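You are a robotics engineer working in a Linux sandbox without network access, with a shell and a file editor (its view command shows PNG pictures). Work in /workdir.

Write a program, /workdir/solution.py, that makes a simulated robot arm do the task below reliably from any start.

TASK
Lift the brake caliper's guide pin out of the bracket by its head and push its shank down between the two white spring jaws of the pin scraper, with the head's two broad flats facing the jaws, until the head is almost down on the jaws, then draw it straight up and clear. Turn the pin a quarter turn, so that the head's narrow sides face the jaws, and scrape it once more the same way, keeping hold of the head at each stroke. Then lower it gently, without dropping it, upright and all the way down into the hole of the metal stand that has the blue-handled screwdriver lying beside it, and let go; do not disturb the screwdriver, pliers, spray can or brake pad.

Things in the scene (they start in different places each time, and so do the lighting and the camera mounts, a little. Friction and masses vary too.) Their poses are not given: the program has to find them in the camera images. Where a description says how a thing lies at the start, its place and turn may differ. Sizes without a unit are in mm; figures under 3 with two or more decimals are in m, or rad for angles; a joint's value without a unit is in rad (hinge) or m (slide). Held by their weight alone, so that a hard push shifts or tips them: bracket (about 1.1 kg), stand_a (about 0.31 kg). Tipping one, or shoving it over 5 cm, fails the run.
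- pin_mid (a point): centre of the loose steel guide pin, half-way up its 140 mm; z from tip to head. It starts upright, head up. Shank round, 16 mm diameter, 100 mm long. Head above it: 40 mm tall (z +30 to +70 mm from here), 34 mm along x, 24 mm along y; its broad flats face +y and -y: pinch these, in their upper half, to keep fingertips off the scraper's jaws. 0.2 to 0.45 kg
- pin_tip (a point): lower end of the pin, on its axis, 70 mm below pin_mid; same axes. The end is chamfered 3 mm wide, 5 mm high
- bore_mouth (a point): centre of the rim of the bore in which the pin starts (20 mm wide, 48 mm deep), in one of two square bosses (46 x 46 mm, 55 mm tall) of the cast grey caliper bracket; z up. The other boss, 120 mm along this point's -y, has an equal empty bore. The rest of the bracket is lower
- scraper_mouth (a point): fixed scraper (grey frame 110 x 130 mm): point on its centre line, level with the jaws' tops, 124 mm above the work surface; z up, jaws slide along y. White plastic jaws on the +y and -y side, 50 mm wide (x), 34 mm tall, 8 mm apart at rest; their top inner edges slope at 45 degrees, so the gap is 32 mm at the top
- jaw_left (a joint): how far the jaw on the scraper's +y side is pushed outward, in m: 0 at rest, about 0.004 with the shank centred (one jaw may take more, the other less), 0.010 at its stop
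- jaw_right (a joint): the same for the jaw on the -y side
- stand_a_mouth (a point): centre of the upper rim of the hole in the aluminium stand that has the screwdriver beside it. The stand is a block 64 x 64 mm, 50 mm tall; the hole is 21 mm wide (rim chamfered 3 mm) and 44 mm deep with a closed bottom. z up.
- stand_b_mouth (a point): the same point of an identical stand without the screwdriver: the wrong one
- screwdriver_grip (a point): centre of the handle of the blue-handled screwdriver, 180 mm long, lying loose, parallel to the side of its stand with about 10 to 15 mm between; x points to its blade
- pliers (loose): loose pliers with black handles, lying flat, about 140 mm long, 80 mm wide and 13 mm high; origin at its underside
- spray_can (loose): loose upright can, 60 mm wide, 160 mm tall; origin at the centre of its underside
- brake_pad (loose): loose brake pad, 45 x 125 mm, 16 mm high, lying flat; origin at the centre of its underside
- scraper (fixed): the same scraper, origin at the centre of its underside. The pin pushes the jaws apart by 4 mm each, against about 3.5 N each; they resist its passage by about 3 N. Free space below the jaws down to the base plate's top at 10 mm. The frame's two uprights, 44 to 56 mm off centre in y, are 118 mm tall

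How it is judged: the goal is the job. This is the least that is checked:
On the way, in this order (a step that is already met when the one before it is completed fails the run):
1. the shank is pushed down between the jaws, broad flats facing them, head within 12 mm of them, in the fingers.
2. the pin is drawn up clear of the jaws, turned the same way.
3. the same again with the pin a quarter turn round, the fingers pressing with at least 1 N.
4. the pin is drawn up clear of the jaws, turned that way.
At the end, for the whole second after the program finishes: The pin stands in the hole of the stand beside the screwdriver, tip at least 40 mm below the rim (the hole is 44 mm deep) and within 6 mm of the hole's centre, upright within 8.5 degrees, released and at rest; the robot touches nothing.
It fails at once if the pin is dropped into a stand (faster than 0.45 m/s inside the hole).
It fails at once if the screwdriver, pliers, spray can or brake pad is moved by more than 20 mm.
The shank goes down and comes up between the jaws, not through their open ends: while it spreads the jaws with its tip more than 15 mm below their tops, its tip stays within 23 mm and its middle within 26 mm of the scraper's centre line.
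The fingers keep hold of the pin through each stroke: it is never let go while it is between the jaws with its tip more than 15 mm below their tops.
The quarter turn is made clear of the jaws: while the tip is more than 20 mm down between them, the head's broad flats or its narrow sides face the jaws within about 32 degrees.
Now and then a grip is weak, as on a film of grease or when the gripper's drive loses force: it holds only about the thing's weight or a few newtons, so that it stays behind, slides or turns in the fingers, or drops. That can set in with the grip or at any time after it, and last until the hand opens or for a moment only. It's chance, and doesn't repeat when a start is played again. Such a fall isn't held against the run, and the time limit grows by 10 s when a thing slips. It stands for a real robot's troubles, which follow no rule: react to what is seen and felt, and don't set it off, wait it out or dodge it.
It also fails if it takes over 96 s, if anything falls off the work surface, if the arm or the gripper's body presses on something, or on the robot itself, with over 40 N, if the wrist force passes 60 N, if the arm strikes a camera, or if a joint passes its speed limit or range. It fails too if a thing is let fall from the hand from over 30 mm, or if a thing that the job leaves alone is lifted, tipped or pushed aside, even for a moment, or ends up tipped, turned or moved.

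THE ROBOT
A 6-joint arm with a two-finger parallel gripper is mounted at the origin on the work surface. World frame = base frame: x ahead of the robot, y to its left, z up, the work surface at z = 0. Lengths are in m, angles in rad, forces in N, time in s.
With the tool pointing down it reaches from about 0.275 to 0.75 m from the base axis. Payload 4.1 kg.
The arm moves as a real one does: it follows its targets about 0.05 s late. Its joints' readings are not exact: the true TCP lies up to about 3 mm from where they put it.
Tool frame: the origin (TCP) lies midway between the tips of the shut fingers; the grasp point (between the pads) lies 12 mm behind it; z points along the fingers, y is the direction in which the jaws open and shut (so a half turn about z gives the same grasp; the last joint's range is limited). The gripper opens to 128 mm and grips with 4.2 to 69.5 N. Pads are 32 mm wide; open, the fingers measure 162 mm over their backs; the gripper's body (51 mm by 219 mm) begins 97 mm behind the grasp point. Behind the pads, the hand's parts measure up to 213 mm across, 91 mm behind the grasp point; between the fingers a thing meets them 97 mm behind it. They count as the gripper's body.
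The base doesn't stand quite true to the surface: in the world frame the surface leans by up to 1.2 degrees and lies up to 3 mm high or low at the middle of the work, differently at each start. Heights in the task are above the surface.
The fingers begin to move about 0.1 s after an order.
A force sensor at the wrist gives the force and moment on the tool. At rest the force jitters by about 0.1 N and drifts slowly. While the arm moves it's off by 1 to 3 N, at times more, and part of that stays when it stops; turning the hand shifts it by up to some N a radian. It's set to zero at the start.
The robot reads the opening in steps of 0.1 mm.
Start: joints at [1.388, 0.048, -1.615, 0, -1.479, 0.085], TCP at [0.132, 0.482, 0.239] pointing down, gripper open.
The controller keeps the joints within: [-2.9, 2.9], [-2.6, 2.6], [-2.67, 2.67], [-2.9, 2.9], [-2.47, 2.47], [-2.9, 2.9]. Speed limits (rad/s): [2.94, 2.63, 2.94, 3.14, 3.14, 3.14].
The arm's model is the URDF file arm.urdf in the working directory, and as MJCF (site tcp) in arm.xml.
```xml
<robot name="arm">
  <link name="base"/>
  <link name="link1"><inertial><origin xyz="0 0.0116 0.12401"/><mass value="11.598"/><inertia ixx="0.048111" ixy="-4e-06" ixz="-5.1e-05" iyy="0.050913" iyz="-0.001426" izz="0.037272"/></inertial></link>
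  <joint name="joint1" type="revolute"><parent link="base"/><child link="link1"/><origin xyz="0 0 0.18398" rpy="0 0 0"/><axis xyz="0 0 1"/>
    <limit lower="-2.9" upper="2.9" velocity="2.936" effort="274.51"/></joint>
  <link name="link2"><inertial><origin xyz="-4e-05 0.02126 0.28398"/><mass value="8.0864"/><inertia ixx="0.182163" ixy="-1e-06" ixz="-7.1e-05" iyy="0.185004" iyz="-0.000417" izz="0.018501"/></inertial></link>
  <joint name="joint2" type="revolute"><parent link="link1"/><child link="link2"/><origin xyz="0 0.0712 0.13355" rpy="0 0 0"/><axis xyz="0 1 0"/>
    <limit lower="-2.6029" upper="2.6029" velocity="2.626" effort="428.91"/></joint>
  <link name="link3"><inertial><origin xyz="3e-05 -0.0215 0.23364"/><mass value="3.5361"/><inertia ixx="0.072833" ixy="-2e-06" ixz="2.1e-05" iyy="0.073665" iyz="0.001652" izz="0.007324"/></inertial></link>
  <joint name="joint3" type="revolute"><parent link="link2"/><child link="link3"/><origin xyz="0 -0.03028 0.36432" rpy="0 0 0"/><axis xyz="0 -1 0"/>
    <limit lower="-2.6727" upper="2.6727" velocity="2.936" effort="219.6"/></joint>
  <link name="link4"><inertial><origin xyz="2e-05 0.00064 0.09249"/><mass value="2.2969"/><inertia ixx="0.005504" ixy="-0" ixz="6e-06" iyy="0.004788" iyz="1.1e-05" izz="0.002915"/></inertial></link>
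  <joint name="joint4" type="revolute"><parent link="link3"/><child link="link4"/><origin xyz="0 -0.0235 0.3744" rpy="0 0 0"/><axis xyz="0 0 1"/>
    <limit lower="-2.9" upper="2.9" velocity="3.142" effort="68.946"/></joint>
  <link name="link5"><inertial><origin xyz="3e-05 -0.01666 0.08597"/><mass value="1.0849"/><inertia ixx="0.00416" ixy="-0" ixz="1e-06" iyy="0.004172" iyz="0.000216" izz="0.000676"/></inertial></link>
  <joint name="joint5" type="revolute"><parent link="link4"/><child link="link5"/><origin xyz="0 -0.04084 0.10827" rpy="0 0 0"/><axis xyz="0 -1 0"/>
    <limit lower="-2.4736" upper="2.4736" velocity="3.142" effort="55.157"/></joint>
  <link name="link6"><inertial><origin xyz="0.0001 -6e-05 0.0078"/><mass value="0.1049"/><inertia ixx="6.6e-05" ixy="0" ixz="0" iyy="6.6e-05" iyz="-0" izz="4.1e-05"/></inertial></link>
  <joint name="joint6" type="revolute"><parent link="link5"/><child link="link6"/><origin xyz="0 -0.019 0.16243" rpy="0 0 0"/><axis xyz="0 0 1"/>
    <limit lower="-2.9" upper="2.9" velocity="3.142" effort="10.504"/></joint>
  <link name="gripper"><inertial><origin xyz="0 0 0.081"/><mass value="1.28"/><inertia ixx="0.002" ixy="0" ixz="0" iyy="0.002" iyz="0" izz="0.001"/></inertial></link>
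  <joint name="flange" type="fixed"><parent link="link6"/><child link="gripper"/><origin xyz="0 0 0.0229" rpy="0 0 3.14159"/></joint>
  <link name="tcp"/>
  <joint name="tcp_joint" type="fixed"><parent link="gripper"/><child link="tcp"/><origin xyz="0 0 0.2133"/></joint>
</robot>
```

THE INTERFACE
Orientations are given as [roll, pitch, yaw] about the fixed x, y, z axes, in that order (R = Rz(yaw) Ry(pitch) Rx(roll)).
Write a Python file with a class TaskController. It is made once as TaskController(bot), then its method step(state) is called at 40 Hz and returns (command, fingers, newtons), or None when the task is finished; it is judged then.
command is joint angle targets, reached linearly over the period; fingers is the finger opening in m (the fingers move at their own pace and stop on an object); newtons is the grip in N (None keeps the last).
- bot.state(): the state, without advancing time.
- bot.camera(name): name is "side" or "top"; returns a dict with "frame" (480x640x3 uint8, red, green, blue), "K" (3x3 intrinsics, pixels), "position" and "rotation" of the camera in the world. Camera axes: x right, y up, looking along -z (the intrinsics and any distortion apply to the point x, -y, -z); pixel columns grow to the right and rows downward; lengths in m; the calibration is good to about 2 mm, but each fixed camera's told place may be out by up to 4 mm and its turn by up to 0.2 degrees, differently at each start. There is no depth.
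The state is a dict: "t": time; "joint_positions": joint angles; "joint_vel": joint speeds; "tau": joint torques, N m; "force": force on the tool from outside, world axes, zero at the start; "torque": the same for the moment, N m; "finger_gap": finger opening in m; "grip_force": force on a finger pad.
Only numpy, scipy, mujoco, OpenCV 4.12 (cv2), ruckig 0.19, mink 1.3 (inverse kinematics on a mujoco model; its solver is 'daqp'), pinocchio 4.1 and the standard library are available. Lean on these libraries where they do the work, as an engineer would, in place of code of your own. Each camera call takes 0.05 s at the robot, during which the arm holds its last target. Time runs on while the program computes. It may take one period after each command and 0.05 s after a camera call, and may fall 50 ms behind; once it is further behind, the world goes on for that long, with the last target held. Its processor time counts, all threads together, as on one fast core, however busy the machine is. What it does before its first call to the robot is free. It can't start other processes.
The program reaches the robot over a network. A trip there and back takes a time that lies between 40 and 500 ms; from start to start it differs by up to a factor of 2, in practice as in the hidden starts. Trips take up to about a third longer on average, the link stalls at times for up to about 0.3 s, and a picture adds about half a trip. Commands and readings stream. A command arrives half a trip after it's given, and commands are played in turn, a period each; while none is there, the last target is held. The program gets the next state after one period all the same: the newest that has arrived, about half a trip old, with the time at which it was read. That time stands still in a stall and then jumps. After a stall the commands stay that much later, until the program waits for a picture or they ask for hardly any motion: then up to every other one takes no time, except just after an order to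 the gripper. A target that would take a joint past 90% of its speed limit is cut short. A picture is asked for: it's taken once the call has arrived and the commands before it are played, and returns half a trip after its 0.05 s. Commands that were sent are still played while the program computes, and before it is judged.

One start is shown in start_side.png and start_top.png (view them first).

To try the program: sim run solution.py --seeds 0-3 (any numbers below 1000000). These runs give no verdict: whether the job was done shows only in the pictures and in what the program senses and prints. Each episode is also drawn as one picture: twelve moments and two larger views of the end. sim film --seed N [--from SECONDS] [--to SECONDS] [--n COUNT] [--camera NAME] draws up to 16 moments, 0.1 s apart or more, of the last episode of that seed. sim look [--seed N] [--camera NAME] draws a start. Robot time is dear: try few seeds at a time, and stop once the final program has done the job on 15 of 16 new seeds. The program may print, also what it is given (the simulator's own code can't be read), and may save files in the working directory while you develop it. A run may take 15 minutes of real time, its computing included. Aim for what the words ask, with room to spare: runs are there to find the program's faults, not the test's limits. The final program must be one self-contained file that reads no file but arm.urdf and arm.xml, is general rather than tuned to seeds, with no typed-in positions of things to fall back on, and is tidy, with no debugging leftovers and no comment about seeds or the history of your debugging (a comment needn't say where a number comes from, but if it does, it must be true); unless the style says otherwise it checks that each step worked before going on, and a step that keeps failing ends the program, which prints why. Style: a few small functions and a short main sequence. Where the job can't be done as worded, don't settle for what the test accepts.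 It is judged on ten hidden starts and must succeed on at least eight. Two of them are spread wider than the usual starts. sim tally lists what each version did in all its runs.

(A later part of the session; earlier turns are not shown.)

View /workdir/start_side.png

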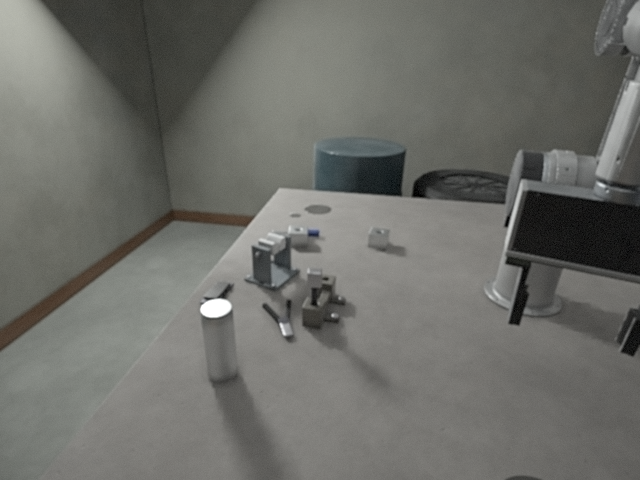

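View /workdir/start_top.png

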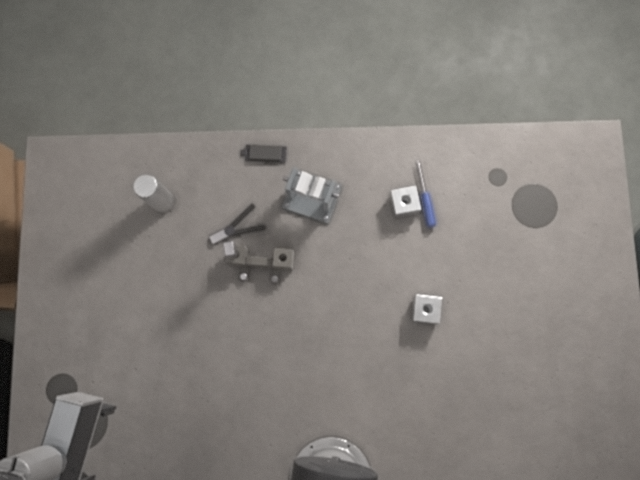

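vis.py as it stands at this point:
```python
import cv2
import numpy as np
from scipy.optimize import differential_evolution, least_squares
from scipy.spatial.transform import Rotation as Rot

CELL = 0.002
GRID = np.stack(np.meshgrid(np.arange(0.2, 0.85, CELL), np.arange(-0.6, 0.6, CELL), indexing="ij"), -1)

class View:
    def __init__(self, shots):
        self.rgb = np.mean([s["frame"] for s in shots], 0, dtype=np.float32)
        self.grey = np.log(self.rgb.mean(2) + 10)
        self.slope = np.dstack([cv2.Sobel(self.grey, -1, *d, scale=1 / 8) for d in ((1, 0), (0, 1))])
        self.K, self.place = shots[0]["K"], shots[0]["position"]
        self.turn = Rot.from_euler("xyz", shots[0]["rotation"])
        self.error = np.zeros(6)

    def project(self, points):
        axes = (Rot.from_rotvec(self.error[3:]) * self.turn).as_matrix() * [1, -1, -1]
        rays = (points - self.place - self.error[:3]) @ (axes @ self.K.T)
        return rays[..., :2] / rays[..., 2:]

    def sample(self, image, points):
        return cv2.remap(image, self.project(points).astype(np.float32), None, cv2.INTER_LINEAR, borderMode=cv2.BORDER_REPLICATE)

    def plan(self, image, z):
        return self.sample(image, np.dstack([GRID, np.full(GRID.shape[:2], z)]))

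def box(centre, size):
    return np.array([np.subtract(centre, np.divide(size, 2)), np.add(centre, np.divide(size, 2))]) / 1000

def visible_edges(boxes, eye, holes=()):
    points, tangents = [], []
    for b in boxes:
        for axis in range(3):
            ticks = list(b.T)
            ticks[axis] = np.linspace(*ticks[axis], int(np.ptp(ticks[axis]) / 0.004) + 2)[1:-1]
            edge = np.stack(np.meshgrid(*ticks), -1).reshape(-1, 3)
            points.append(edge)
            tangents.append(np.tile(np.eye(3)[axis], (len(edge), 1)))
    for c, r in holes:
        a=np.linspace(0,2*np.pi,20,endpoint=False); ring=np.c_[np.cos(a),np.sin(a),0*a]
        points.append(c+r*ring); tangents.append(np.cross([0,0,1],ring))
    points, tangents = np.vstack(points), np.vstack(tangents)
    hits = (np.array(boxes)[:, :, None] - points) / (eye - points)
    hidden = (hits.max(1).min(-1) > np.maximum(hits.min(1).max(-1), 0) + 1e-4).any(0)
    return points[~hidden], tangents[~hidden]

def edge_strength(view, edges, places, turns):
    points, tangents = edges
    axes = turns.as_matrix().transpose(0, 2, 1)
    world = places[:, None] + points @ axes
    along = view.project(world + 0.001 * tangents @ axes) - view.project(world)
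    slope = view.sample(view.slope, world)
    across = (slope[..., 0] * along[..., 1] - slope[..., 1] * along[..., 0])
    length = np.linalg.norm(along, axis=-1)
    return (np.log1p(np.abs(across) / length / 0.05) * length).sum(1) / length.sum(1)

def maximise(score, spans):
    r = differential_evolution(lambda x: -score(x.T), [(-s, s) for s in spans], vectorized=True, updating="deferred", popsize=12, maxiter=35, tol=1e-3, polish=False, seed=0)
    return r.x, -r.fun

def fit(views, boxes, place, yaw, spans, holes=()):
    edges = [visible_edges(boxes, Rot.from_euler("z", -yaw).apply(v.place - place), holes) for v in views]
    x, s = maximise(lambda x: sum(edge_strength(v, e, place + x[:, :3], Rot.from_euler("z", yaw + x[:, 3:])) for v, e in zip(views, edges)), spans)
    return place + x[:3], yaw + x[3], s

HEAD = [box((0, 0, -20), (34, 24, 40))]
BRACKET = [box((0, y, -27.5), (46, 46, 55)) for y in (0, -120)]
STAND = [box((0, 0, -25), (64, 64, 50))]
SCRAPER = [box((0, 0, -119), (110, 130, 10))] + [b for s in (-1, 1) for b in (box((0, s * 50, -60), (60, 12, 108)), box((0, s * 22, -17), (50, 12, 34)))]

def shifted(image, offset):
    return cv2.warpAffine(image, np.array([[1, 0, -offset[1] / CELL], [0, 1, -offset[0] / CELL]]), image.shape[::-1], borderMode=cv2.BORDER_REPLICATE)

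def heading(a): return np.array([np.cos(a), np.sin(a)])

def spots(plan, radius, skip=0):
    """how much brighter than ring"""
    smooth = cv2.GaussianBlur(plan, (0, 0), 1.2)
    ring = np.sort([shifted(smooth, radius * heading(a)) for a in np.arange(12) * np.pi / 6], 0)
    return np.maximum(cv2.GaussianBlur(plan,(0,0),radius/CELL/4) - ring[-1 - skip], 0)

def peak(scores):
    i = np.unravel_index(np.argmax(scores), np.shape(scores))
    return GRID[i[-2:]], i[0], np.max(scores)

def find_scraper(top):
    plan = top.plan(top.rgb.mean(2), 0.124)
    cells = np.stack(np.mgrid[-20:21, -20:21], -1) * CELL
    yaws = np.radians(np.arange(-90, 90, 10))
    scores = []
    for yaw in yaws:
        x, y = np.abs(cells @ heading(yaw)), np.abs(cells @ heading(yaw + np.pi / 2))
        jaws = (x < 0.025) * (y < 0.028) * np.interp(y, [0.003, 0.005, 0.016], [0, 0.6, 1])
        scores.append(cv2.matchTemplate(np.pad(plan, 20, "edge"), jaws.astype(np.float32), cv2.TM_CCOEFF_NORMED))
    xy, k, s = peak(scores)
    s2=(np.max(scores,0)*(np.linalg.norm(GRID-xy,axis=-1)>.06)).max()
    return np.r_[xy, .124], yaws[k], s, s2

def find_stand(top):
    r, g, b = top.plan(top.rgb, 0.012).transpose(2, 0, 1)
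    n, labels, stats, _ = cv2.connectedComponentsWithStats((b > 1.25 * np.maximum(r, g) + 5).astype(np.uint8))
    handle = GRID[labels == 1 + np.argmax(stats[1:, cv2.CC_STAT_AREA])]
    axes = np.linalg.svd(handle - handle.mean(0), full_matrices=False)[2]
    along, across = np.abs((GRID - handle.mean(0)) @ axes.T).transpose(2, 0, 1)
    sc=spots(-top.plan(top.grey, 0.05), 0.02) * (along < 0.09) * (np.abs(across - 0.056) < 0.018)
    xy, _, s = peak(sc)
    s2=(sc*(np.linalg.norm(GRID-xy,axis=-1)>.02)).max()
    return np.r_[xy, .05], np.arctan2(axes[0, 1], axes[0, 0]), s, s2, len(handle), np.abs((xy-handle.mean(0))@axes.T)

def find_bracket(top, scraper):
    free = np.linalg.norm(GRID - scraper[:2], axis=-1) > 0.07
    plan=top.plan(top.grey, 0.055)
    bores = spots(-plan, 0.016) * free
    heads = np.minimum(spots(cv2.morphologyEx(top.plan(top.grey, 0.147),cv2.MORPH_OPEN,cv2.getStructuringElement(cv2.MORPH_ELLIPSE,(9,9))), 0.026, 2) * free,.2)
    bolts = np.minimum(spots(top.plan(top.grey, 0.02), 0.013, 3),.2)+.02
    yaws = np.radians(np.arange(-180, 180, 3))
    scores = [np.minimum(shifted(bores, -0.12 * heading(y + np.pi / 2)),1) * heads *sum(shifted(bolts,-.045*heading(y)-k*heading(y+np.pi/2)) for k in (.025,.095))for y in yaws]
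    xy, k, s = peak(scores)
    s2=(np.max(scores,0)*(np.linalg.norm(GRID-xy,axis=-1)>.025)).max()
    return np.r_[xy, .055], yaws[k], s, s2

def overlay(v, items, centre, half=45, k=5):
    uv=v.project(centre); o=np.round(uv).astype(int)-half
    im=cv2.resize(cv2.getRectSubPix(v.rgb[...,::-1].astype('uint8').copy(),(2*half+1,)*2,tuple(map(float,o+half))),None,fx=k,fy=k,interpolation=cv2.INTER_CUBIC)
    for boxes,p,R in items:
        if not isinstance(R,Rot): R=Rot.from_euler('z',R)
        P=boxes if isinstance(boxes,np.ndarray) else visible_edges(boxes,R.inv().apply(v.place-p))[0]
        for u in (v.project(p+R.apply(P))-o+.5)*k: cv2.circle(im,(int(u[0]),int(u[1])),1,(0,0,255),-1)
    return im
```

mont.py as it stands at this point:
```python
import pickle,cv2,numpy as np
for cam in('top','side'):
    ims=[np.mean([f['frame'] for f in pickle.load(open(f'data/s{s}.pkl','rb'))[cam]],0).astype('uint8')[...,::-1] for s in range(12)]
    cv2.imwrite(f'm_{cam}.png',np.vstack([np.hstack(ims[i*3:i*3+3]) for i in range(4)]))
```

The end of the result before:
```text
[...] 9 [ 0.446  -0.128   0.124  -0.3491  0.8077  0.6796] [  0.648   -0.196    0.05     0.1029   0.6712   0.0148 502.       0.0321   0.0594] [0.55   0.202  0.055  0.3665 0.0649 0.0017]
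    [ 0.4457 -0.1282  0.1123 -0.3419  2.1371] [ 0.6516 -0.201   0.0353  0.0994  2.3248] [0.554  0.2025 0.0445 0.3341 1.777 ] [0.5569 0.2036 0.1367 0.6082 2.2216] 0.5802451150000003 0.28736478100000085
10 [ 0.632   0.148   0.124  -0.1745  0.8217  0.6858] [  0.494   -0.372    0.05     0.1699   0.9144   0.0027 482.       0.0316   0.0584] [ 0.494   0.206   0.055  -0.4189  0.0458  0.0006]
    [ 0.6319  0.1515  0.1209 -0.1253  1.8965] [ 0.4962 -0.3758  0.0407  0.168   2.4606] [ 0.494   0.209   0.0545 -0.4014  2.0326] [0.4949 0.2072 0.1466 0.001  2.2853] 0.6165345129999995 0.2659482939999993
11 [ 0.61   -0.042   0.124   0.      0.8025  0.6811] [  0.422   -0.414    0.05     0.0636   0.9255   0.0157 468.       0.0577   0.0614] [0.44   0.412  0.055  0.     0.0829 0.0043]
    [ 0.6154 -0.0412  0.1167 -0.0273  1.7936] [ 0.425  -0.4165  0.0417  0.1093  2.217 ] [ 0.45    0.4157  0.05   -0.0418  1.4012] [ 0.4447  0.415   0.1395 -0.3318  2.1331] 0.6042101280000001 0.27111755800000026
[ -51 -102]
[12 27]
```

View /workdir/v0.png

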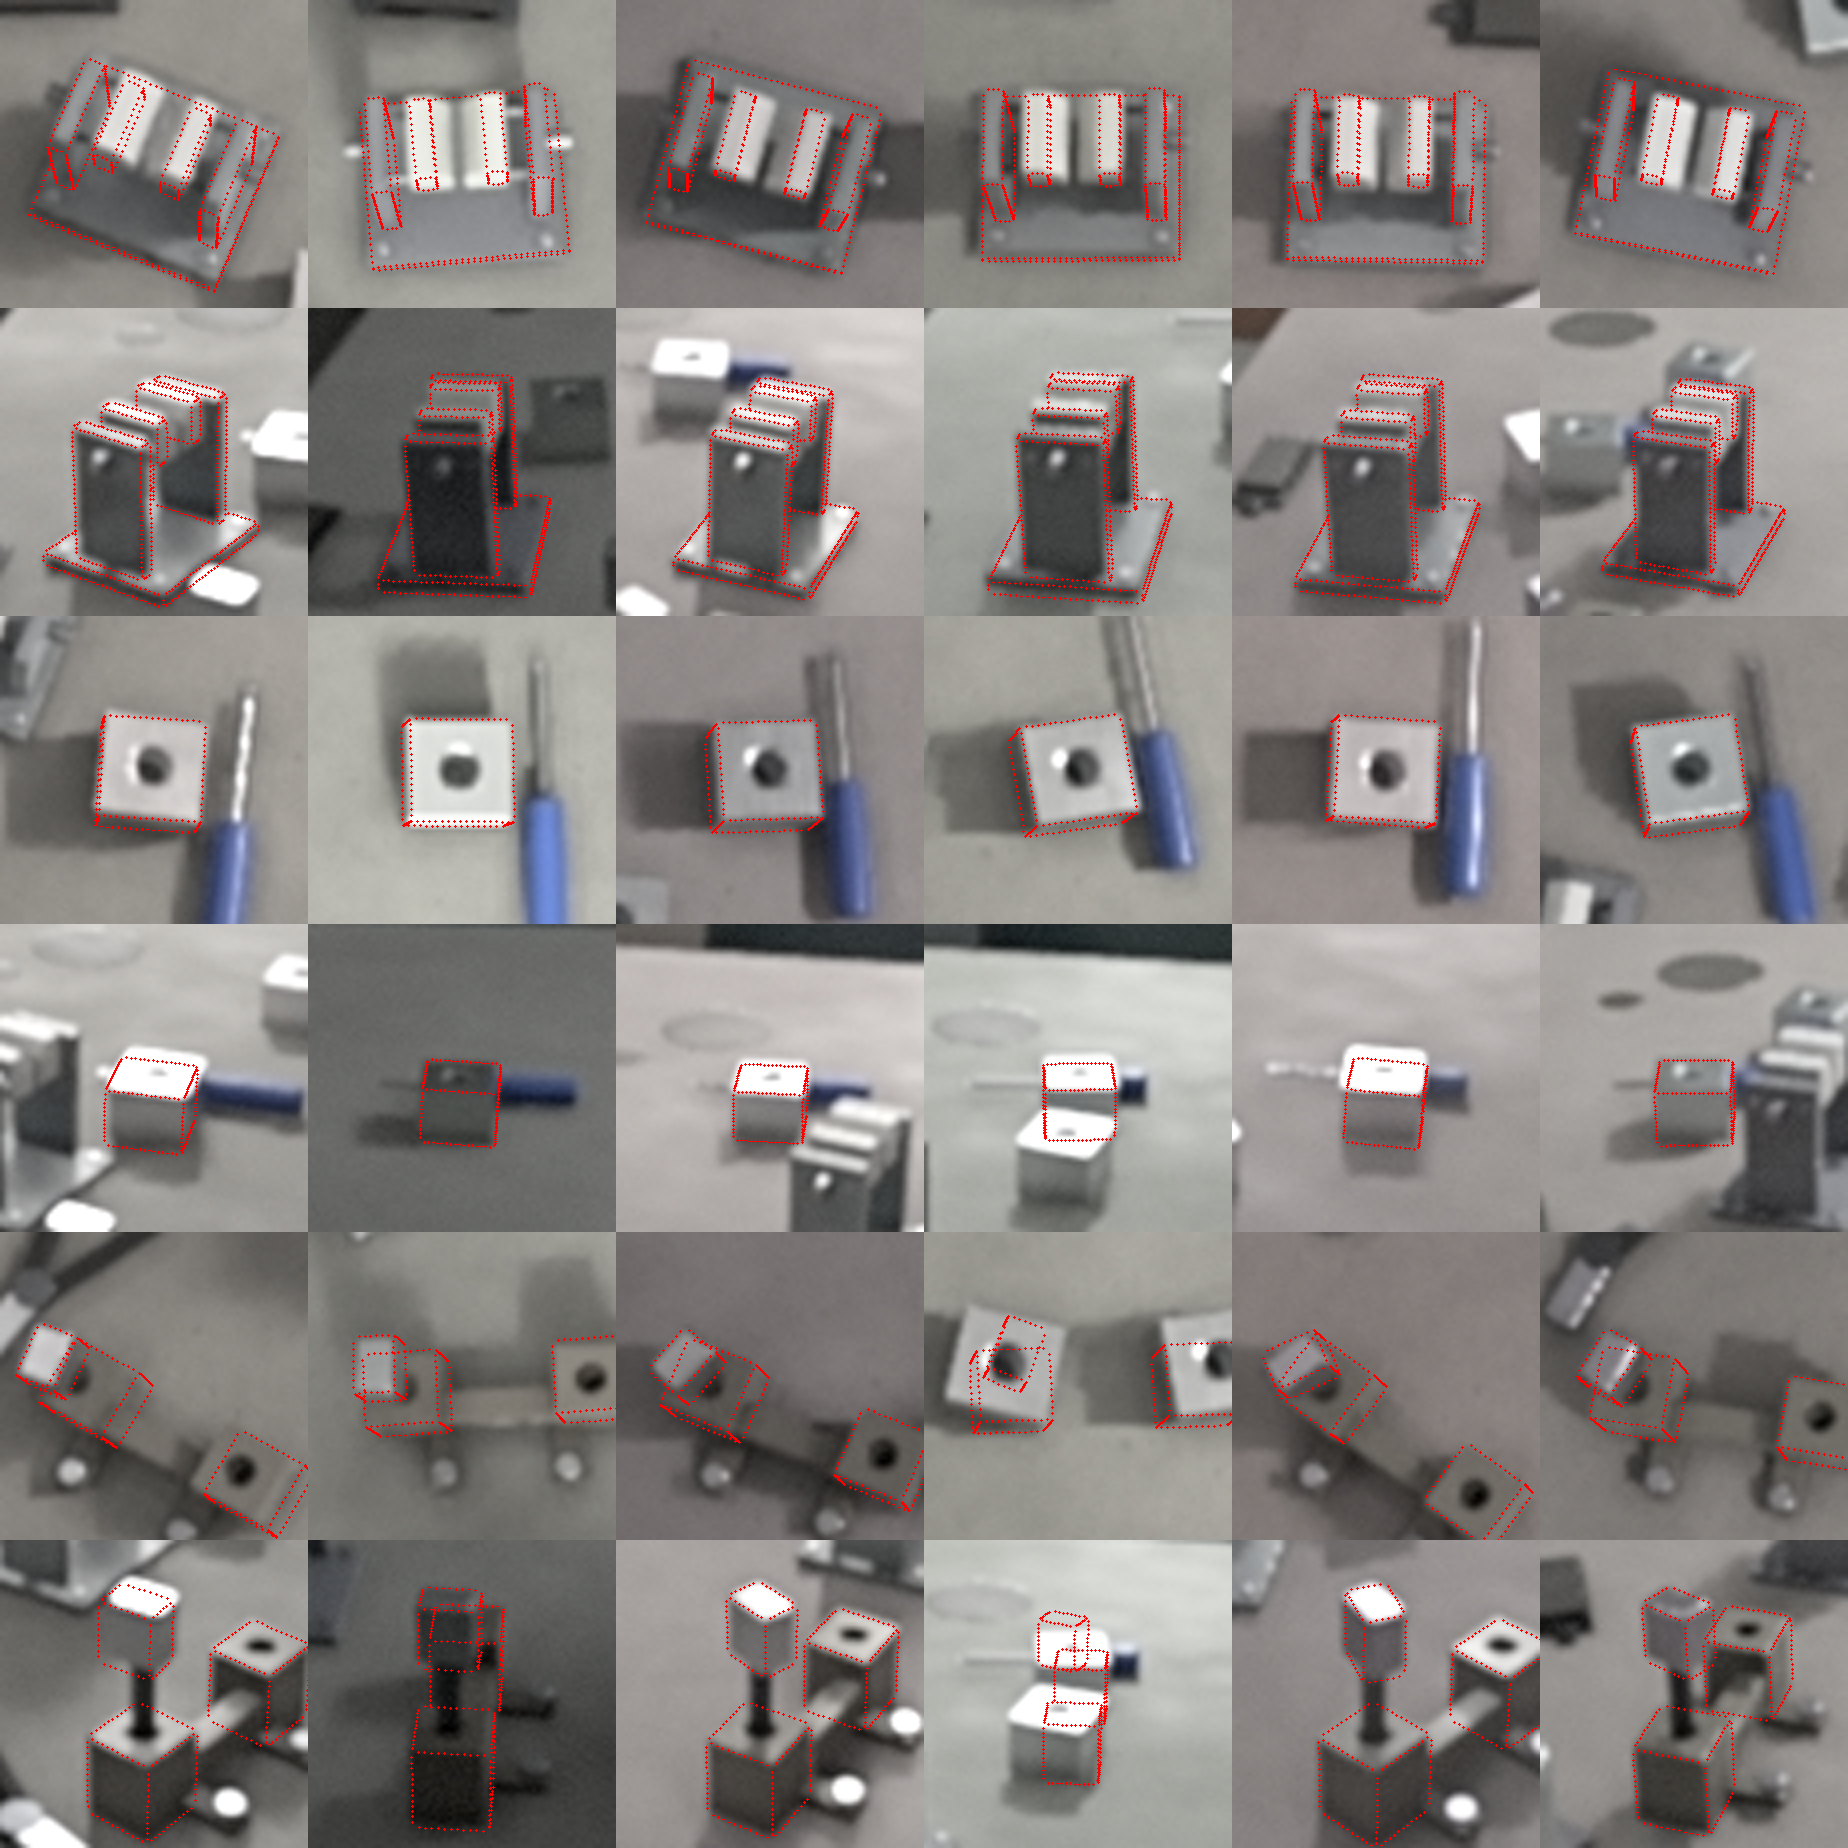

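```bash
cd /workdir; time sim look --seed 100 --camera top; ls pics; python3 -c "
import cv2,glob
for f in glob.glob('pics/look*'): print(f,cv2.imread(f).shape)"; sim tally
```

```text
picture: /workdir/pics/look_1.png
film_13_0.png
look_1.png
pics/look_1.png (480, 640, 3)
version 1, grab.py: 12 runs, on seeds 0-11; peak wrist force 0 N, highest fall 0 mm, largest shift of a thing to be left alone 0 mm
version 2, probe.py: 1 runs, on seeds 0; peak wrist force 0 N, highest fall 0 mm, largest shift of a thing to be left alone 0 mm
The program as it stands hasn't run.

real	0m1.179s
user	0m0.021s
sys	0m0.003s
```

```bash
cd /workdir; mkdir -p looks; for s in $(seq 100 179); do f=$(sim look --seed $s --camera top | awk '{print $2}'); cp $f looks/t$s.png; done; ls looks | wc -l
python3 - <<'E'
import re
s=open('vis.py').read()
a=s.index('def find_bracket'); b=s.index('def overlay')
s=s[:a]+'''def find_bracket(top, scraper):
    free = np.linalg.norm(GRID - scraper[:2], axis=-1) > 0.075
    plan=top.plan(top.grey, 0.055)
    bores = spots(-plan, 0.016) * free
    bolts = np.minimum(spots(top.plan(top.grey, 0.02), 0.013, 4),.3)*free
    heads = np.minimum(spots(top.plan(top.grey, 0.147), 0.026, 5),.3)
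    yaws = np.radians(np.arange(-180, 180, 4))
    clues=[(bores,0,-.12),(bolts+.02,-.051,-.02),(bolts+.02,-.051,-.1),(heads+.02,0,0)]
    scores = [np.prod([shifted(m,x*heading(a)+y*heading(a+np.pi/2)) for m,x,y in clues],0) for a in yaws]
    xy, k, s = peak(scores)
    s2=(np.max(scores,0)*(np.linalg.norm(GRID-xy,axis=-1)>.025)).max()
    return np.r_[xy, .055], yaws[k], s, s2

'''+s[b:]
s=s.replace('''np.dstack([cv2.Sobel(self.grey, -1, *d, scale=1 / 8) for d in ((1, 0), (0, 1))])''','''np.dstack([cv2.Sobel(self.rgb.mean(2), -1, *d, scale=1 / 8)/cv2.GaussianBlur(self.rgb.mean(2)+10,(0,0),8) for d in ((1, 0), (0, 1))])''')
s=s.replace('''jaws.astype(np.float32), cv2.TM_CCOEFF_NORMED))''','''jaws.astype(np.float32), cv2.TM_CCOEFF_NORMED).clip(0)**2*cv2.matchTemplate(np.pad(plan, 20, "edge"), jaws.astype(np.float32), cv2.TM_CCOEFF)/1e4)''')
open('vis.py','w').write(s)
E
cat > t2.py <<'E'
from vis import *
import pickle,time
np.set_printoptions(precision=3,suppress=True,linewidth=200)
c0=pickle.load(open(f'data/s5.pkl','rb'))['top'][0]; ims=[];R=[]
for s in list(range(12))+list(range(100,180)):
    top=View(pickle.load(open(f'data/s{s}.pkl','rb'))['top'][:2]) if s<100 else View([{**c0,'frame':cv2.imread(f'looks/t{s}.png')[...,::-1]}])
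    a=find_scraper(top); b=find_stand(top); c=find_bracket(top,a[0])
    r=np.array([x[3]/x[2] for x in(a,b,c)]); R.append(np.hstack([*a[:3],*b[:3],*b[4:],*c[:2],c[2]*1000]))
    if r.max()>.55: print(s,r)
    im=top.rgb[...,::-1].astype('uint8').copy()
    for p in(a[0],b[0],c[0]+[0,0,.092]): cv2.circle(im,tuple(top.project(p).astype(int)),4,(0,0,255),-1)
    ims.append(cv2.resize(im[130:370,110:520],None,fx=.6,fy=.6,interpolation=cv2.INTER_AREA))
print(np.min(R,0),np.max(R,0),sep='\n')
ims+=ims[:4]
cv2.imwrite('v.png',np.vstack([np.hstack(ims[i*8:i*8+8]) for i in range(12)]))
E
python3 t2.py
```

View /workdir/v.png

```text
80
0 [0.649 0.041 0.014]
8 [0.592 0.016 0.006]
10 [0.671 0.003 0.008]
100 [0.575 0.028 0.005]
102 [0.639 0.011 0.007]
105 [0.715 0.006 0.012]
106 [0.537 0.849 0.086]
108 [0.608 0.016 0.007]
109 [0.636 0.008 0.003]
110 [0.555 0.012 0.009]
115 [0.727 0.009 0.007]
118 [0.586 0.004 0.003]
120 [0.878 0.015 0.012]
122 [0.642 0.501 0.013]
126 [0.804 0.369 0.368]
128 [0.739 0.023 0.009]
130 [0.569 0.005 0.005]
134 [0.587 0.017 0.008]
136 [0.643 0.005 0.005]
139 [0.616 0.087 0.007]
141 [0.673 0.036 0.007]
145 [0.641 0.005 0.003]
146 [0.601 0.007 0.01 ]
147 [0.731 0.007 0.016]
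150 [0.659 0.008 0.005]
152 [0.609 0.044 0.033]
153 [0.55  0.005 0.007]
156 [0.631 0.008 0.004]
157 [0.661 0.055 0.009]
160 [0.671 0.033 0.004]
164 [0.577 0.009 0.007]
165 [0.8   0.002 0.005]
166 [0.564 0.041 0.111]
167 [0.65  0.062 0.005]
171 [0.666 0.003 0.009]
172 [0.592 0.08  0.007]
173 [0.628 0.019 0.005]
174 [0.648 0.01  0.005]
176 [0.528 0.958 0.013]
177 [0.627 0.002 0.019]
178 [0.561 0.008 0.005]
179 [0.555 0.002 0.129]
[  0.42   -0.178   0.124  -0.349   1.325   0.3    -0.426   0.05   -0.227   0.538 272.      0.02    0.039   0.356   0.17    0.055  -0.628   1.483]
[  0.696   0.154   0.124   0.349   2.466   0.686  -0.142   0.05    0.205   1.237 597.      0.082   0.074   0.628   0.432   0.055   0.419  38.614]
```

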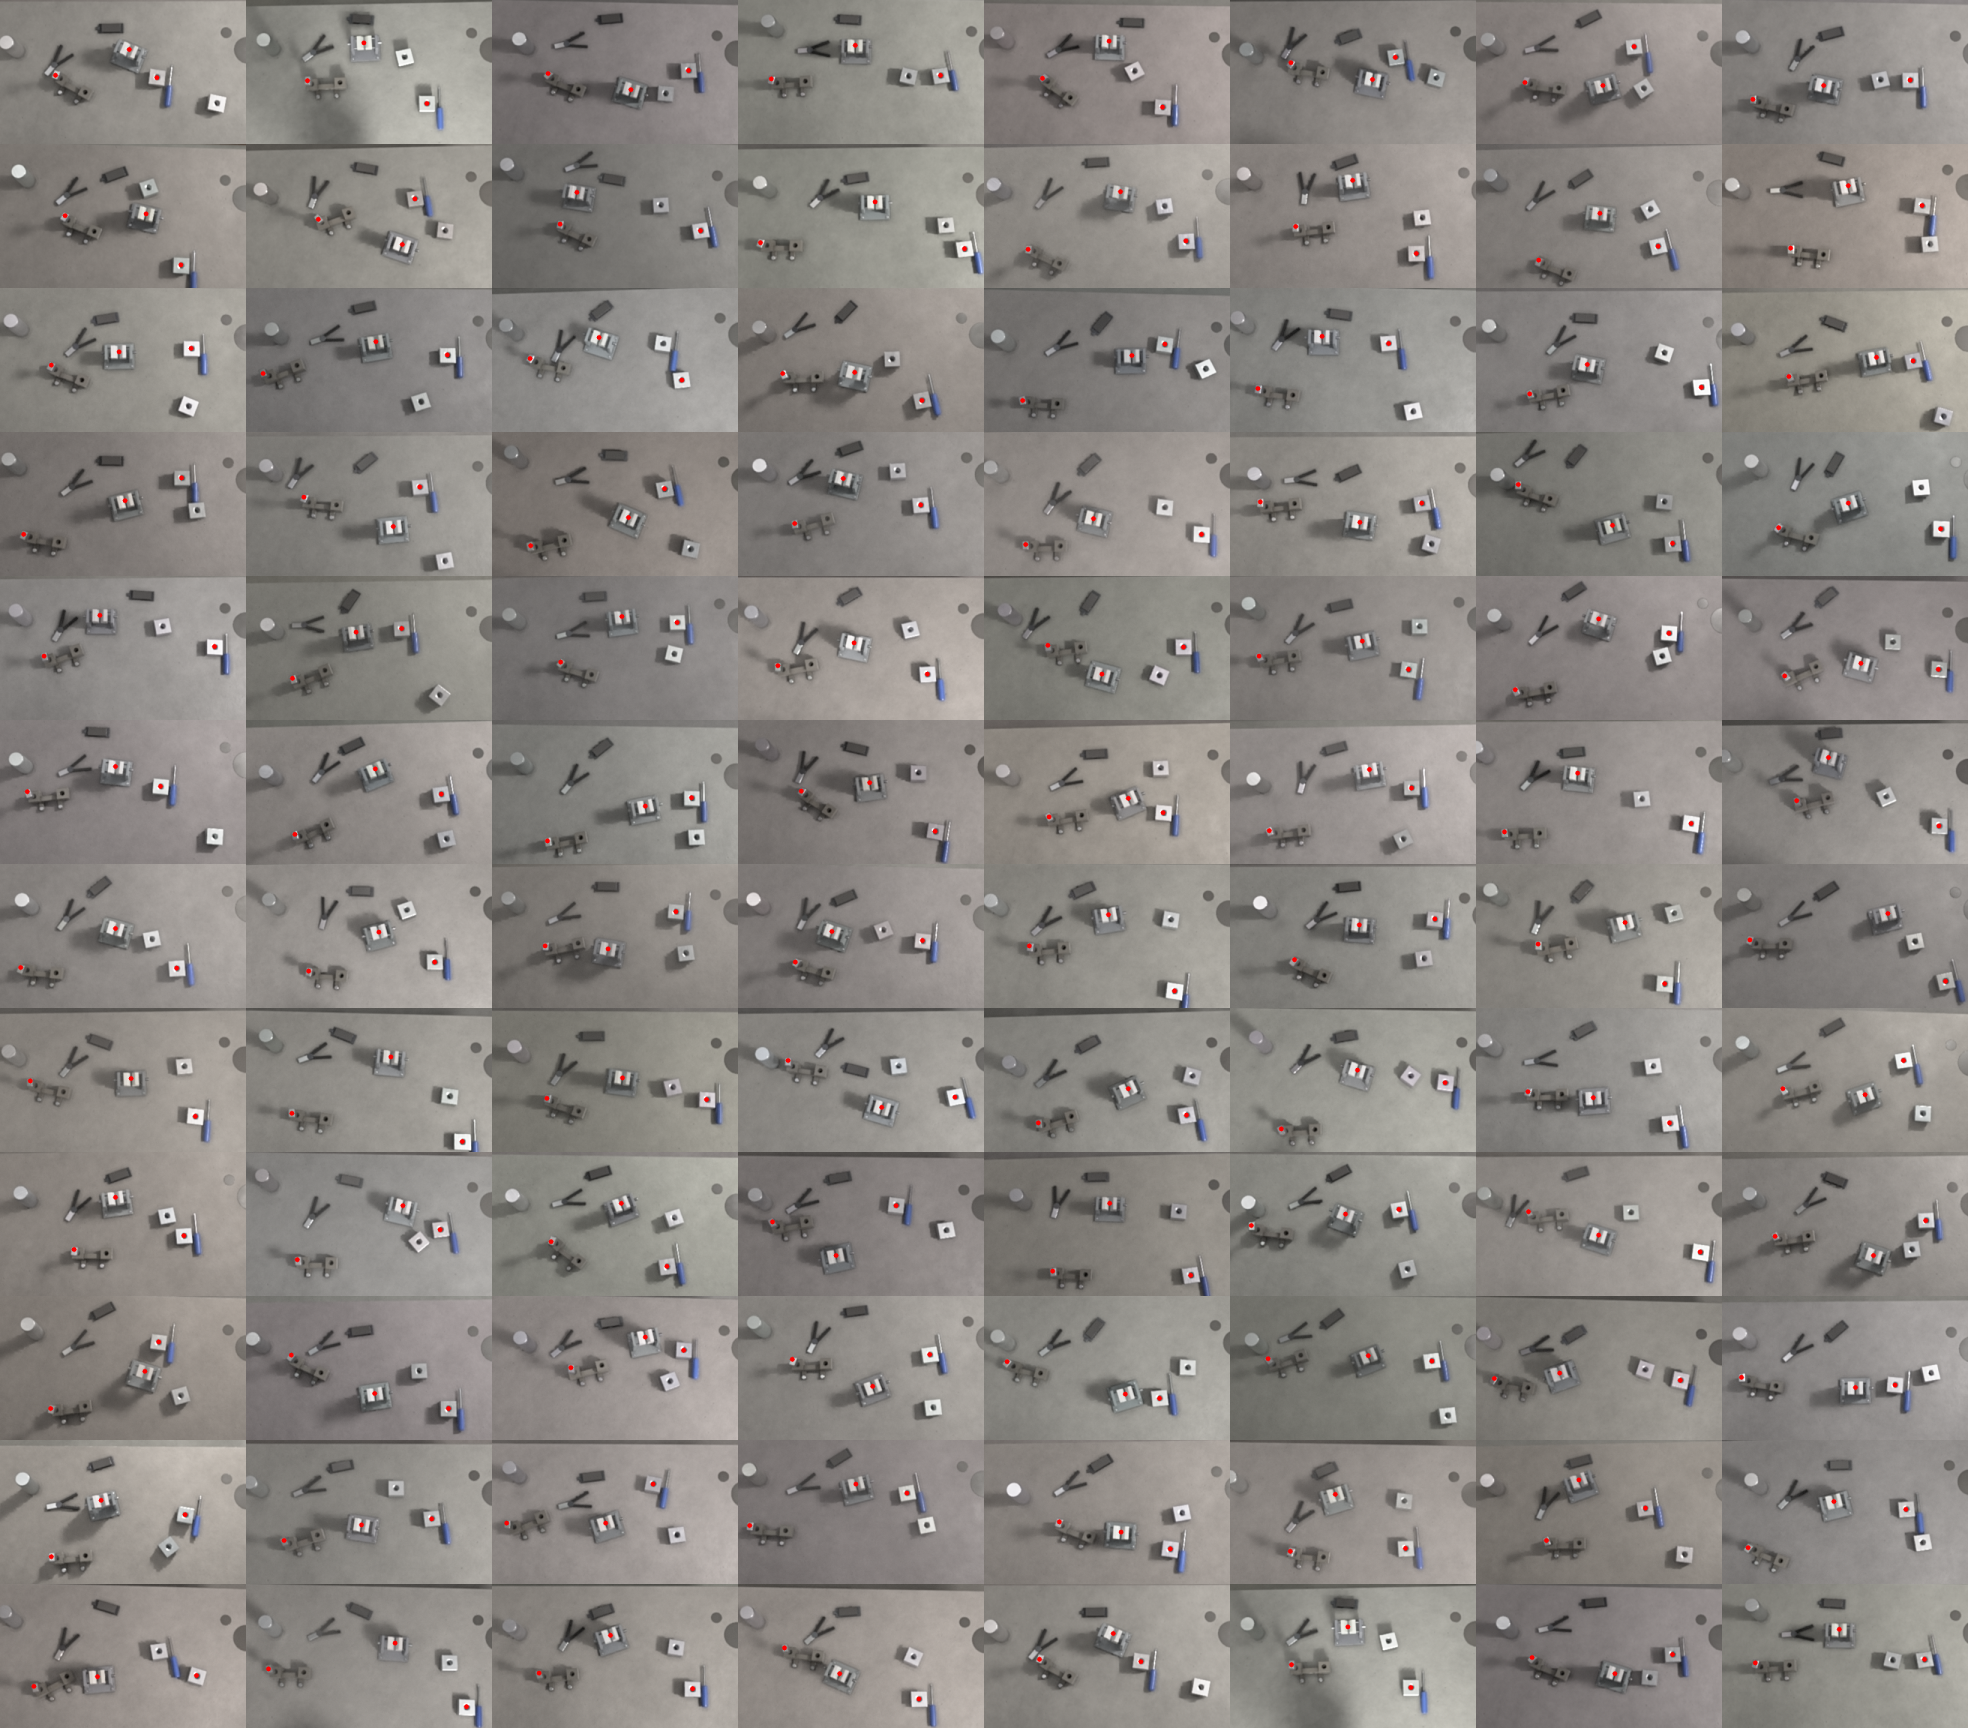

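```bash
cd /workdir; cat > solution.py <<'E'
"""Scrape a brake caliper's guide pin twice and stand it beside the screwdriver."""
import cv2
import mujoco
import numpy as np
from ruckig import InputParameter, Ruckig, Trajectory
from scipy.optimize import differential_evolution, least_squares
from scipy.spatial.transform import Rotation as Rot

PERIOD = 0.025
UP = np.array([0.0, 0.0, 1.0])
DOWNWARD = Rot.from_euler("x", np.pi)
PIN_LENGTH, SHANK_LENGTH = 0.140, 0.100
BORE_DEPTH, HOLE_DEPTH = 0.048, 0.044
GRASP_DEPTH = 0.026  # fingertips below the top of the head
CARRY_HEIGHT = 0.178  # of the lowest point carried: clears the spray can
OPEN_GAP = 0.048
FIRM_GRIP, LIGHT_GRIP = 45.0, 14.0
CELL = 0.002
GRID = np.dstack(np.mgrid[0.18:0.84:CELL, -0.62:0.62:CELL])


class Failure(Exception):
    """A step that cannot be made to work."""


def box(centre, size):
    """Lowest and highest corner, in m, of a box given in mm."""
    return (np.array(centre) + np.outer([-0.5, 0.5], size)) / 1000


# Each shape's origin is on top: the head's top face, or the mouth that takes the pin.
HEAD = [box((0, 0, -20), (34, 24, 40))]
STAND = [box((0, 0, -25), (64, 64, 50))]
BRACKET = [box((0, y, -27.5), (46, 46, 55)) for y in (0, -120)]
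SCRAPER = ([box((0, 0, -119), (110, 130, 10))]
           + [box((0, y, -60), (60, 12, 108)) for y in (-50, 50)]
           + [box((0, y, -17), (50, 12, 34)) for y in (-22, 22)])


def fingers(gap):
    return [box((0, side * (500 * gap + 6), 20), (30, 12, 40)) for side in (-1, 1)]


def yawed(angle):
    return Rot.from_euler("z", angle)


def heading(angle):
    return np.array([np.cos(angle), np.sin(angle)])


# ---------------------------------------------------------------- seeing

class View:
    """The mean of some pictures from one camera, with that camera's pinhole model."""

    def __init__(self, shots, error):
        self.rgb = np.mean([shot["frame"] for shot in shots], 0, dtype=np.float32)
        light = self.rgb.mean(2) + 10
        self.grey = np.log(light)
        self.slope = np.dstack([cv2.Sobel(light, -1, *order, scale=1 / 8) for order in ((1, 0), (0, 1))])
        self.slope /= cv2.blur(light, (25, 25))[..., None]
        self.K, self.place = shots[0]["K"], shots[0]["position"]
        self.turn = Rot.from_euler("xyz", shots[0]["rotation"])
        self.error = error  # shift and rotation vector that correct the told camera pose

    def project(self, points):
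        axes = (Rot.from_rotvec(self.error[3:]) * self.turn).as_matrix() * [1, -1, -1]
        rays = (points - self.place - self.error[:3]) @ (axes @ self.K.T)
        return rays[..., :2] / rays[..., 2:]

    def sample(self, image, points):
        pixels = self.project(points).astype(np.float32)
        return cv2.remap(image, pixels, None, cv2.INTER_LINEAR, borderMode=cv2.BORDER_REPLICATE)

    def plan(self, image, z):
        """The image laid out on GRID at height z."""
        return self.sample(image, np.insert(GRID, 2, z, axis=2))


def box_edges(boxes):
    """Rows of (point, direction) along the edges of the boxes."""
    rows = []
    for corners in boxes:
        for axis in range(3):
            ticks = list(corners.T)
            ticks[axis] = np.linspace(*ticks[axis], int(np.ptp(ticks[axis]) / 0.004) + 2)[1:-1]
            points = np.stack(np.meshgrid(*ticks), -1).reshape(-1, 3)
            rows += [(point, np.eye(3)[axis]) for point in points]
    return np.array(rows)


def unhidden(edges, boxes, eye):
    """The edge points from which the line to the eye passes through none of the boxes."""
    hits = (np.array(boxes)[:, :, None] - edges[:, 0]) / (eye - edges[:, 0])
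    return edges[~(hits.max(1).min(-1) > hits.min(1).max(-1).clip(0) + 1e-4).any(0)]


def edge_strength(view, edges, places, turns):
    """For each pose, the mean contrast across the edges where the view would show them."""
    axes = turns.as_matrix().swapaxes(-1, -2)
    points = places[:, None] + edges[:, 0] @ axes
    along = view.project(points + 0.001 * edges[:, 1] @ axes) - view.project(points)
    length = np.linalg.norm(along, axis=-1)
    slope = view.sample(view.slope, points)
    across = np.abs(slope[..., 0] * along[..., 1] - slope[..., 1] * along[..., 0]) / length
    return np.average(np.log1p(across / 0.05), 1, length)


def maximise(score, spans):
    best = differential_evolution(lambda x: -score(x.T), [(-s, s) for s in spans], vectorized=True,
                                  updating="deferred", maxiter=40, tol=1e-3, polish=False, seed=0)
    return best.x, -best.fun


def fit(views, boxes, place, yaw, spans):
    """Best (place, yaw, score) of an upright shape within spans (x, y, z, yaw) of a guess."""
    edges = [unhidden(box_edges(boxes), boxes, yawed(-yaw).apply(view.place - place)) for view in views]
    change, score = maximise(lambda x: np.mean([edge_strength(v, e, place + x[:, :3], yawed(yaw + x[:, 3:]))
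                                                for v, e in zip(views, edges)], 0), spans)
    return place + change[:3], yaw + change[3], score


def shifted(plan, offset):
    move = np.c_[np.eye(2), -offset[::-1] / CELL]
    return cv2.warpAffine(plan, move, plan.shape[::-1], flags=cv2.INTER_NEAREST, borderMode=cv2.BORDER_REPLICATE)


def spots(plan, radius, spare=0):
    """How much brighter each cell is than all but `spare` of twelve points around it."""
    smooth = cv2.GaussianBlur(plan, (0, 0), 1.2)
    ring = np.sort([shifted(smooth, radius * heading(k * np.pi / 6)) for k in range(12)], 0)
    return (cv2.GaussianBlur(plan, (0, 0), radius / CELL / 4) - ring[-1 - spare]).clip(0)


def search(name, score, yaws, z, least):
    """Best (place, yaw) for score(at, yaw), where at(plan, x, y) reads a plan in the thing's frame."""
    best = (least, None, None)
    for yaw in yaws:
        scores = score(lambda plan, x, y: shifted(plan, x * heading(yaw) + y * heading(yaw + np.pi / 2)))
        if scores.max() > best[0]:
            best = (scores.max(), np.r_[GRID.reshape(-1, 2)[scores.argmax()], z], yaw)
    if best[1] is None:
        raise Failure(f"cannot see the {name}")
    return best[1:]


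def find_scraper(top):
    """Two white bars with darkness between and beside them."""
    plan = cv2.GaussianBlur(top.plan(top.grey, 0.124), (0, 0), 1)

    def score(at):
        return (np.min([at(plan, x, y) for x in (-0.018, 0.018) for y in (-0.021, 0.021)], 0)
                - np.max([at(plan, *p) for p in ((-0.018, 0), (0.018, 0), (0, -0.036), (0, 0.036))], 0))
    return search("scraper", score, np.radians(range(-90, 90, 6)), 0.124, 0.1)


def find_bracket(top, scraper):
    """The dark empty bore, two bright bolts and the pin's bright head."""
    free = np.linalg.norm(GRID - scraper[:2], axis=-1) > 0.075
    bore = spots(-top.plan(top.grey, 0.055), 0.016) * free
    bolt = spots(top.plan(top.grey, 0.020), 0.013, 4).clip(0, 0.3) * free + 0.02
    head = spots(top.plan(top.grey, 0.147), 0.026, 5).clip(0, 0.3) + 0.02

    def score(at):
        return head * at(bore, 0, -0.12) * at(bolt, -0.051, -0.02) * at(bolt, -0.051, -0.1)
    return search("bracket", score, np.radians(range(-180, 180, 4)), 0.055, 1e-4)


def find_stand(top):
    """The dark hole that lies alongside the screwdriver, between its blue handle and its tip."""
    red, green, blue = top.plan(top.rgb, 0.012).transpose(2, 0, 1)
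    count, labels, stats, _ = cv2.connectedComponentsWithStats(np.uint8(blue > 1.25 * np.maximum(red, green) + 5))
    if count < 2:
        raise Failure("cannot see the screwdriver")
    handle = GRID[labels == 1 + stats[1:, cv2.CC_STAT_AREA].argmax()]
    centre = handle.mean(0)
    axes = np.linalg.svd(handle - centre, full_matrices=False)[2]
    along, across = ((GRID - centre) @ axes.T).transpose(2, 0, 1)
    alongside = 0
    for way in (-1, 1):
        strip = centre + way * np.dstack(np.mgrid[0.055:0.12:CELL, -0.012:0.013:CELL]) @ axes
        profile = np.median(top.sample(top.grey, np.insert(strip, 2, 0.01, axis=2)), 0)
        blade = np.abs(2 * profile[3:-3] - profile[:-6] - profile[6:]).max()
        alongside += blade * (np.abs(way * along - 0.045) < 0.055)
    scores = spots(-top.plan(top.grey, 0.05), 0.02) * alongside * (np.abs(np.abs(across) - 0.058) < 0.014)
    return search("screwdriver's stand", lambda at: scores, [np.arctan2(axes[0, 1], axes[0, 0])], 0.05, 0.01)


def calibrate(view, sightings):
    """Correct the camera's pose so that each tool position falls on the pixel where it was seen."""
    places, pixels = map(np.array, zip(*sightings))

    def misfit(error):
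        view.error = error
        return np.r_[(view.project(places) - pixels).ravel() / 0.3, error / np.repeat([0.0025, 0.002], 3)]
    view.error = least_squares(misfit, np.zeros(6), x_scale=0.002).x


# ---------------------------------------------------------------- moving

class Arm:
    """Kinematics and motions. A motion is a generator that sets the next command at each yield."""

    def __init__(self):
        self.model = mujoco.MjModel.from_xml_path("arm.xml")
        self.data = mujoco.MjData(self.model)
        self.state = self.joints = None
        self.gap, self.grip = OPEN_GAP, FIRM_GRIP

    def pose(self, joints=None):
        """TCP place and hand turn (no turn: pointing down, opening along y), by default as commanded."""
        self.data.qpos[:] = self.joints if joints is None else joints
        mujoco.mj_kinematics(self.model, self.data)
        return self.data.site_xpos[0].copy(), Rot.from_matrix(self.data.site_xmat[0].reshape(3, 3)) * DOWNWARD

    def solve(self, joints, place, turn):
        jacobian = np.zeros((6, 6))
        for _ in range(12):
            at, turned = self.pose(joints)
            miss = np.r_[place - at, (turn * turned.inv()).as_rotvec()]
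            if np.abs(miss).max() < 1e-5 and (np.abs(joints) < self.model.jnt_range[:, 1] - 0.03).all():
                return joints
            mujoco.mj_comPos(self.model, self.data)
            mujoco.mj_jacSite(self.model, self.data, jacobian[:3], jacobian[3:], 0)
            joints = joints + np.linalg.solve(jacobian, miss).clip(-0.2, 0.2)
        raise Failure(f"cannot reach {place.round(3)}")

    def move(self, place, turn=None, speed=0.4, stop=lambda: False):
        """Move in a straight line; return True if stop() ended the move early."""
        start, turned = self.pose()
        twist = np.zeros(3) if turn is None else (turn * turned.inv()).as_rotvec()
        shares, path = np.linspace(0, 1, 13), [self.joints]
        for share in shares[1:]:
            path.append(self.solve(path[-1], start + share * (place - start), Rot.from_rotvec(share * twist) * turned))
        path = CubicSpline(shares, path)
        length, sweep = np.linalg.norm(place - start) + 1e-4, np.abs(path(shares, 1)).max() + 1e-4
        goal, timing = InputParameter(1), Trajectory(1)
        goal.target_position = [1.0]
        goal.max_velocity = [min(speed / length, 1.6 / sweep)]
        goal.max_acceleration = [min(1.0 / length, 4.0 / sweep)]
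        goal.max_jerk = [8 * goal.max_acceleration[0]]
        Ruckig(1).calculate(goal, timing)
        for t in np.arange(0, timing.duration, PERIOD) + PERIOD:
            if stop():
                return True
            self.joints = path(timing.at_time(t)[0][0])
            yield
        return False

    def wait(self, done, seconds=3.0):
        """Hold until done() has been true in six fresh readings; return whether it was."""
        times = set()
        for _ in range(int(seconds / PERIOD)):
            yield
            times = times | {self.state["t"]} if done() else set()
            if len(times) >= 6:
                return True
        return False

    def settle(self):
        yield from self.wait(lambda: np.abs(self.state["joint_positions"] - self.joints).max() < 0.001)


# ---------------------------------------------------------------- the job

class TaskController:
    def __init__(self, bot):
        self.bot, self.arm = bot, Arm()
        self.errors = {"top": np.zeros(6), "side": np.zeros(6)}
        self.arm.joints = bot.state()["joint_positions"]
        self.job = self.main()

    def step(self, state):
        self.arm.state = state
        try:
            next(self.job)
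            return self.arm.joints, self.arm.gap, self.arm.grip
        except StopIteration:
            print("Done")
        except Failure as why:
            print("Stopped:", why)

    def look(self, name, count=1):
        return View([self.bot.camera(name) for _ in range(count)], self.errors[name])

    def survey(self):
        arm = self.arm
        views = {name: self.look(name, 2) for name in ("top", "side")}
        sightings = {name: [] for name in views}
        for y, names in ((-0.42, ["top"]), (-0.05, ["side"]), (0.36, ["top", "side"])):
            place = np.array([0.35, y, 0.2])
            yield from arm.move(place, yawed(np.pi / 2), 0.6)
            yield from arm.settle()
            for name in names:
                view = self.look(name)
                seen, _, sc = fit([view], fingers(OPEN_GAP), place, np.pi / 2, (0.014, 0.014, 0, 0) if name == "top" else (0.012, 0, 0.012, 0))
                print(name, (seen - place) * 1000, sc)
                sightings[name].append((place, view.project(seen)))
        for name, view in views.items():
            calibrate(view, sightings[name])
            self.errors[name] = view.error
        top, both = views["top"], list(views.values())
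        self.scraper = fit(both, SCRAPER, *find_scraper(top), (0.008, 0.008, 0.014, 0.15))
        self.stand = fit(both, STAND, *find_stand(top), (0.006, 0.006, 0.014, 0.1))
        self.bracket = fit(both, BRACKET, *find_bracket(top, self.scraper[0]), (0.008, 0.008, 0.014, 0.1))
        self.head = max((fit(both, HEAD, self.bracket[0] + 0.092 * UP, yaw, (0.007, 0.007, 0.002, 0.45)) for yaw in np.radians([-67.5, -22.5, 22.5, 67.5])), key=lambda r: r[2])
        print(self.scraper, self.stand, self.bracket, self.head, sep="\n")

    def main(self):
        arm = self.arm
        yield from self.survey()
        top, yaw, _ = self.head
        reach = PIN_LENGTH - GRASP_DEPTH
        over = lambda p: np.r_[p[:2], CARRY_HEIGHT + reach]
        yield from arm.move(top + 0.04 * UP, yawed(yaw))
        yield from arm.move(top - GRASP_DEPTH * UP, speed=0.1)
        yield from arm.settle()
        arm.gap = 0
        yield from arm.wait(lambda: arm.state["grip_force"] > 30)
        yield from arm.move(over(top), speed=0.15)
        yield from arm.settle()
        self.look("side")
        mouth, yaw, _ = self.scraper
        yield from arm.move(over(mouth), yawed(yaw))
        for turn in (0, np.pi / 2):
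            yield from arm.move(mouth + (reach + 0.025) * UP, yawed(yaw + turn))
            yield from arm.settle()
            self.look("side")
            yield from arm.move(mouth + (reach - 0.095) * UP, speed=0.06)
            yield from arm.settle()
            self.look("side")
            yield from arm.move(mouth + (reach + 0.025) * UP, speed=0.1)
        mouth = self.stand[0]
        yield from arm.move(over(self.scraper[0]))
        yield from arm.move(over(mouth), yawed(0))
        yield from arm.settle()
        self.look("side")
        yield from arm.move(mouth + (reach + 0.012) * UP)
        arm.grip = LIGHT_GRIP
        yield from arm.settle()
        self.look("side")
        rest = arm.state["force"][2]
        stop = lambda: arm.state["force"][2] - rest > 5
        yield from arm.move(mouth + (reach - 0.034) * UP, speed=0.025, stop=stop)
        yield from arm.move(mouth + (reach - 0.054) * UP, speed=0.007, stop=stop)
        print("touch", (arm.pose(arm.state["joint_positions"])[0] - mouth)[2] - reach)
        yield from arm.settle()
        arm.gap = OPEN_GAP
        yield from arm.wait(lambda: arm.state["finger_gap"] > 0.045)
        yield from arm.move(over(mouth))
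        yield from arm.settle()
        self.look("side"), self.look("top")
E
sed -i 's/^from scipy.optimize/from scipy.interpolate import CubicSpline\nfrom scipy.optimize/' solution.py
cat > devtail.py <<'E'

import pickle, time
np.set_printoptions(precision=4, suppress=True, linewidth=200)
_T = TaskController
class TaskController(_T):
    def __init__(s, bot):
        s.log = []; s.pics = []; super().__init__(bot)
    def look(s, name, count=1):
        shots = [s.bot.camera(name) for _ in range(count)]
        s.pics.append(dict(name=name, shots=shots, q=s.arm.joints, st=s.arm.state, err=s.errors[name]))
        return View(shots, s.errors[name])
    def step(s, st):
        try: r = super().step(st)
        except Exception:
            import traceback; print(traceback.format_exc()); r = None
        s.log.append((st, s.arm.joints, s.arm.gap, s.arm.grip))
        if r is None or (st['t'] > 94 and len(s.log) % 80 == 0):
            pickle.dump(dict(log=s.log, pics=s.pics, errors=s.errors, **{k: tuple(getattr(s, k)) for k in ('scraper', 'stand', 'bracket') if hasattr(s, k)}), open('data/r_%.5f.pkl' % s.pics[0]['shots'][0]['position'][0], 'wb'))
            print('FILE data/r_%.5f.pkl' % s.pics[0]['shots'][0]['position'][0])
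        return r
E
cat > go.sh <<'E'
cat solution.py devtail.py > dev.py
for s in "$@"; do sim run dev.py --seeds $s > data/o$s.txt 2>&1; f=$(grep FILE data/o$s.txt | tail -1 | awk '{print $2}'); [ -n "$f" ] && mv $f data/r$s.pkl; grep -vE "FILE|^1 run" data/o$s.txt; done
E
time bash go.sh 0
```

```text
seed 0: ran (62.26 s, 0.68 s of it while the program computed)
  peaks (forces smoothed over 0.04 s; joint_speed as a share of its limit): {'wrist_N': 19.72, 'joint_speed': 0.51}
  printed:
    top [ 13.9743 -12.2709   0.    ] 0.725469095228317
    side [0.6022 0.     2.6252] 1.8370931167600395
    top [  4.689  -11.8147   0.    ] 0.758085987416488
    side [3.6163 0.     2.2275] 1.4755889882211208
    (array([ 0.6385, -0.0215,  0.1247]), np.float64(-0.41325480308216317), np.float64(1.1142745555364417))
    (array([ 0.5402, -0.1377,  0.043 ]), np.float64(-0.11542413589455311), np.float64(1.2403469166122085))
    (array([0.5367, 0.2661, 0.0623]), np.float64(-0.5116777894376672), np.float64(0.9833465849932884))
    (array([0.5373, 0.2636, 0.1536]), np.float64(-0.3458679778098569), np.float64(1.2409567415782736))
    touch 0.009328118850481529
    Done
seed 0 drawn, picture: /workdir/pics/film_14_0.png

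real	0m30.430s
user	0m0.028s
sys	0m0.005s
```

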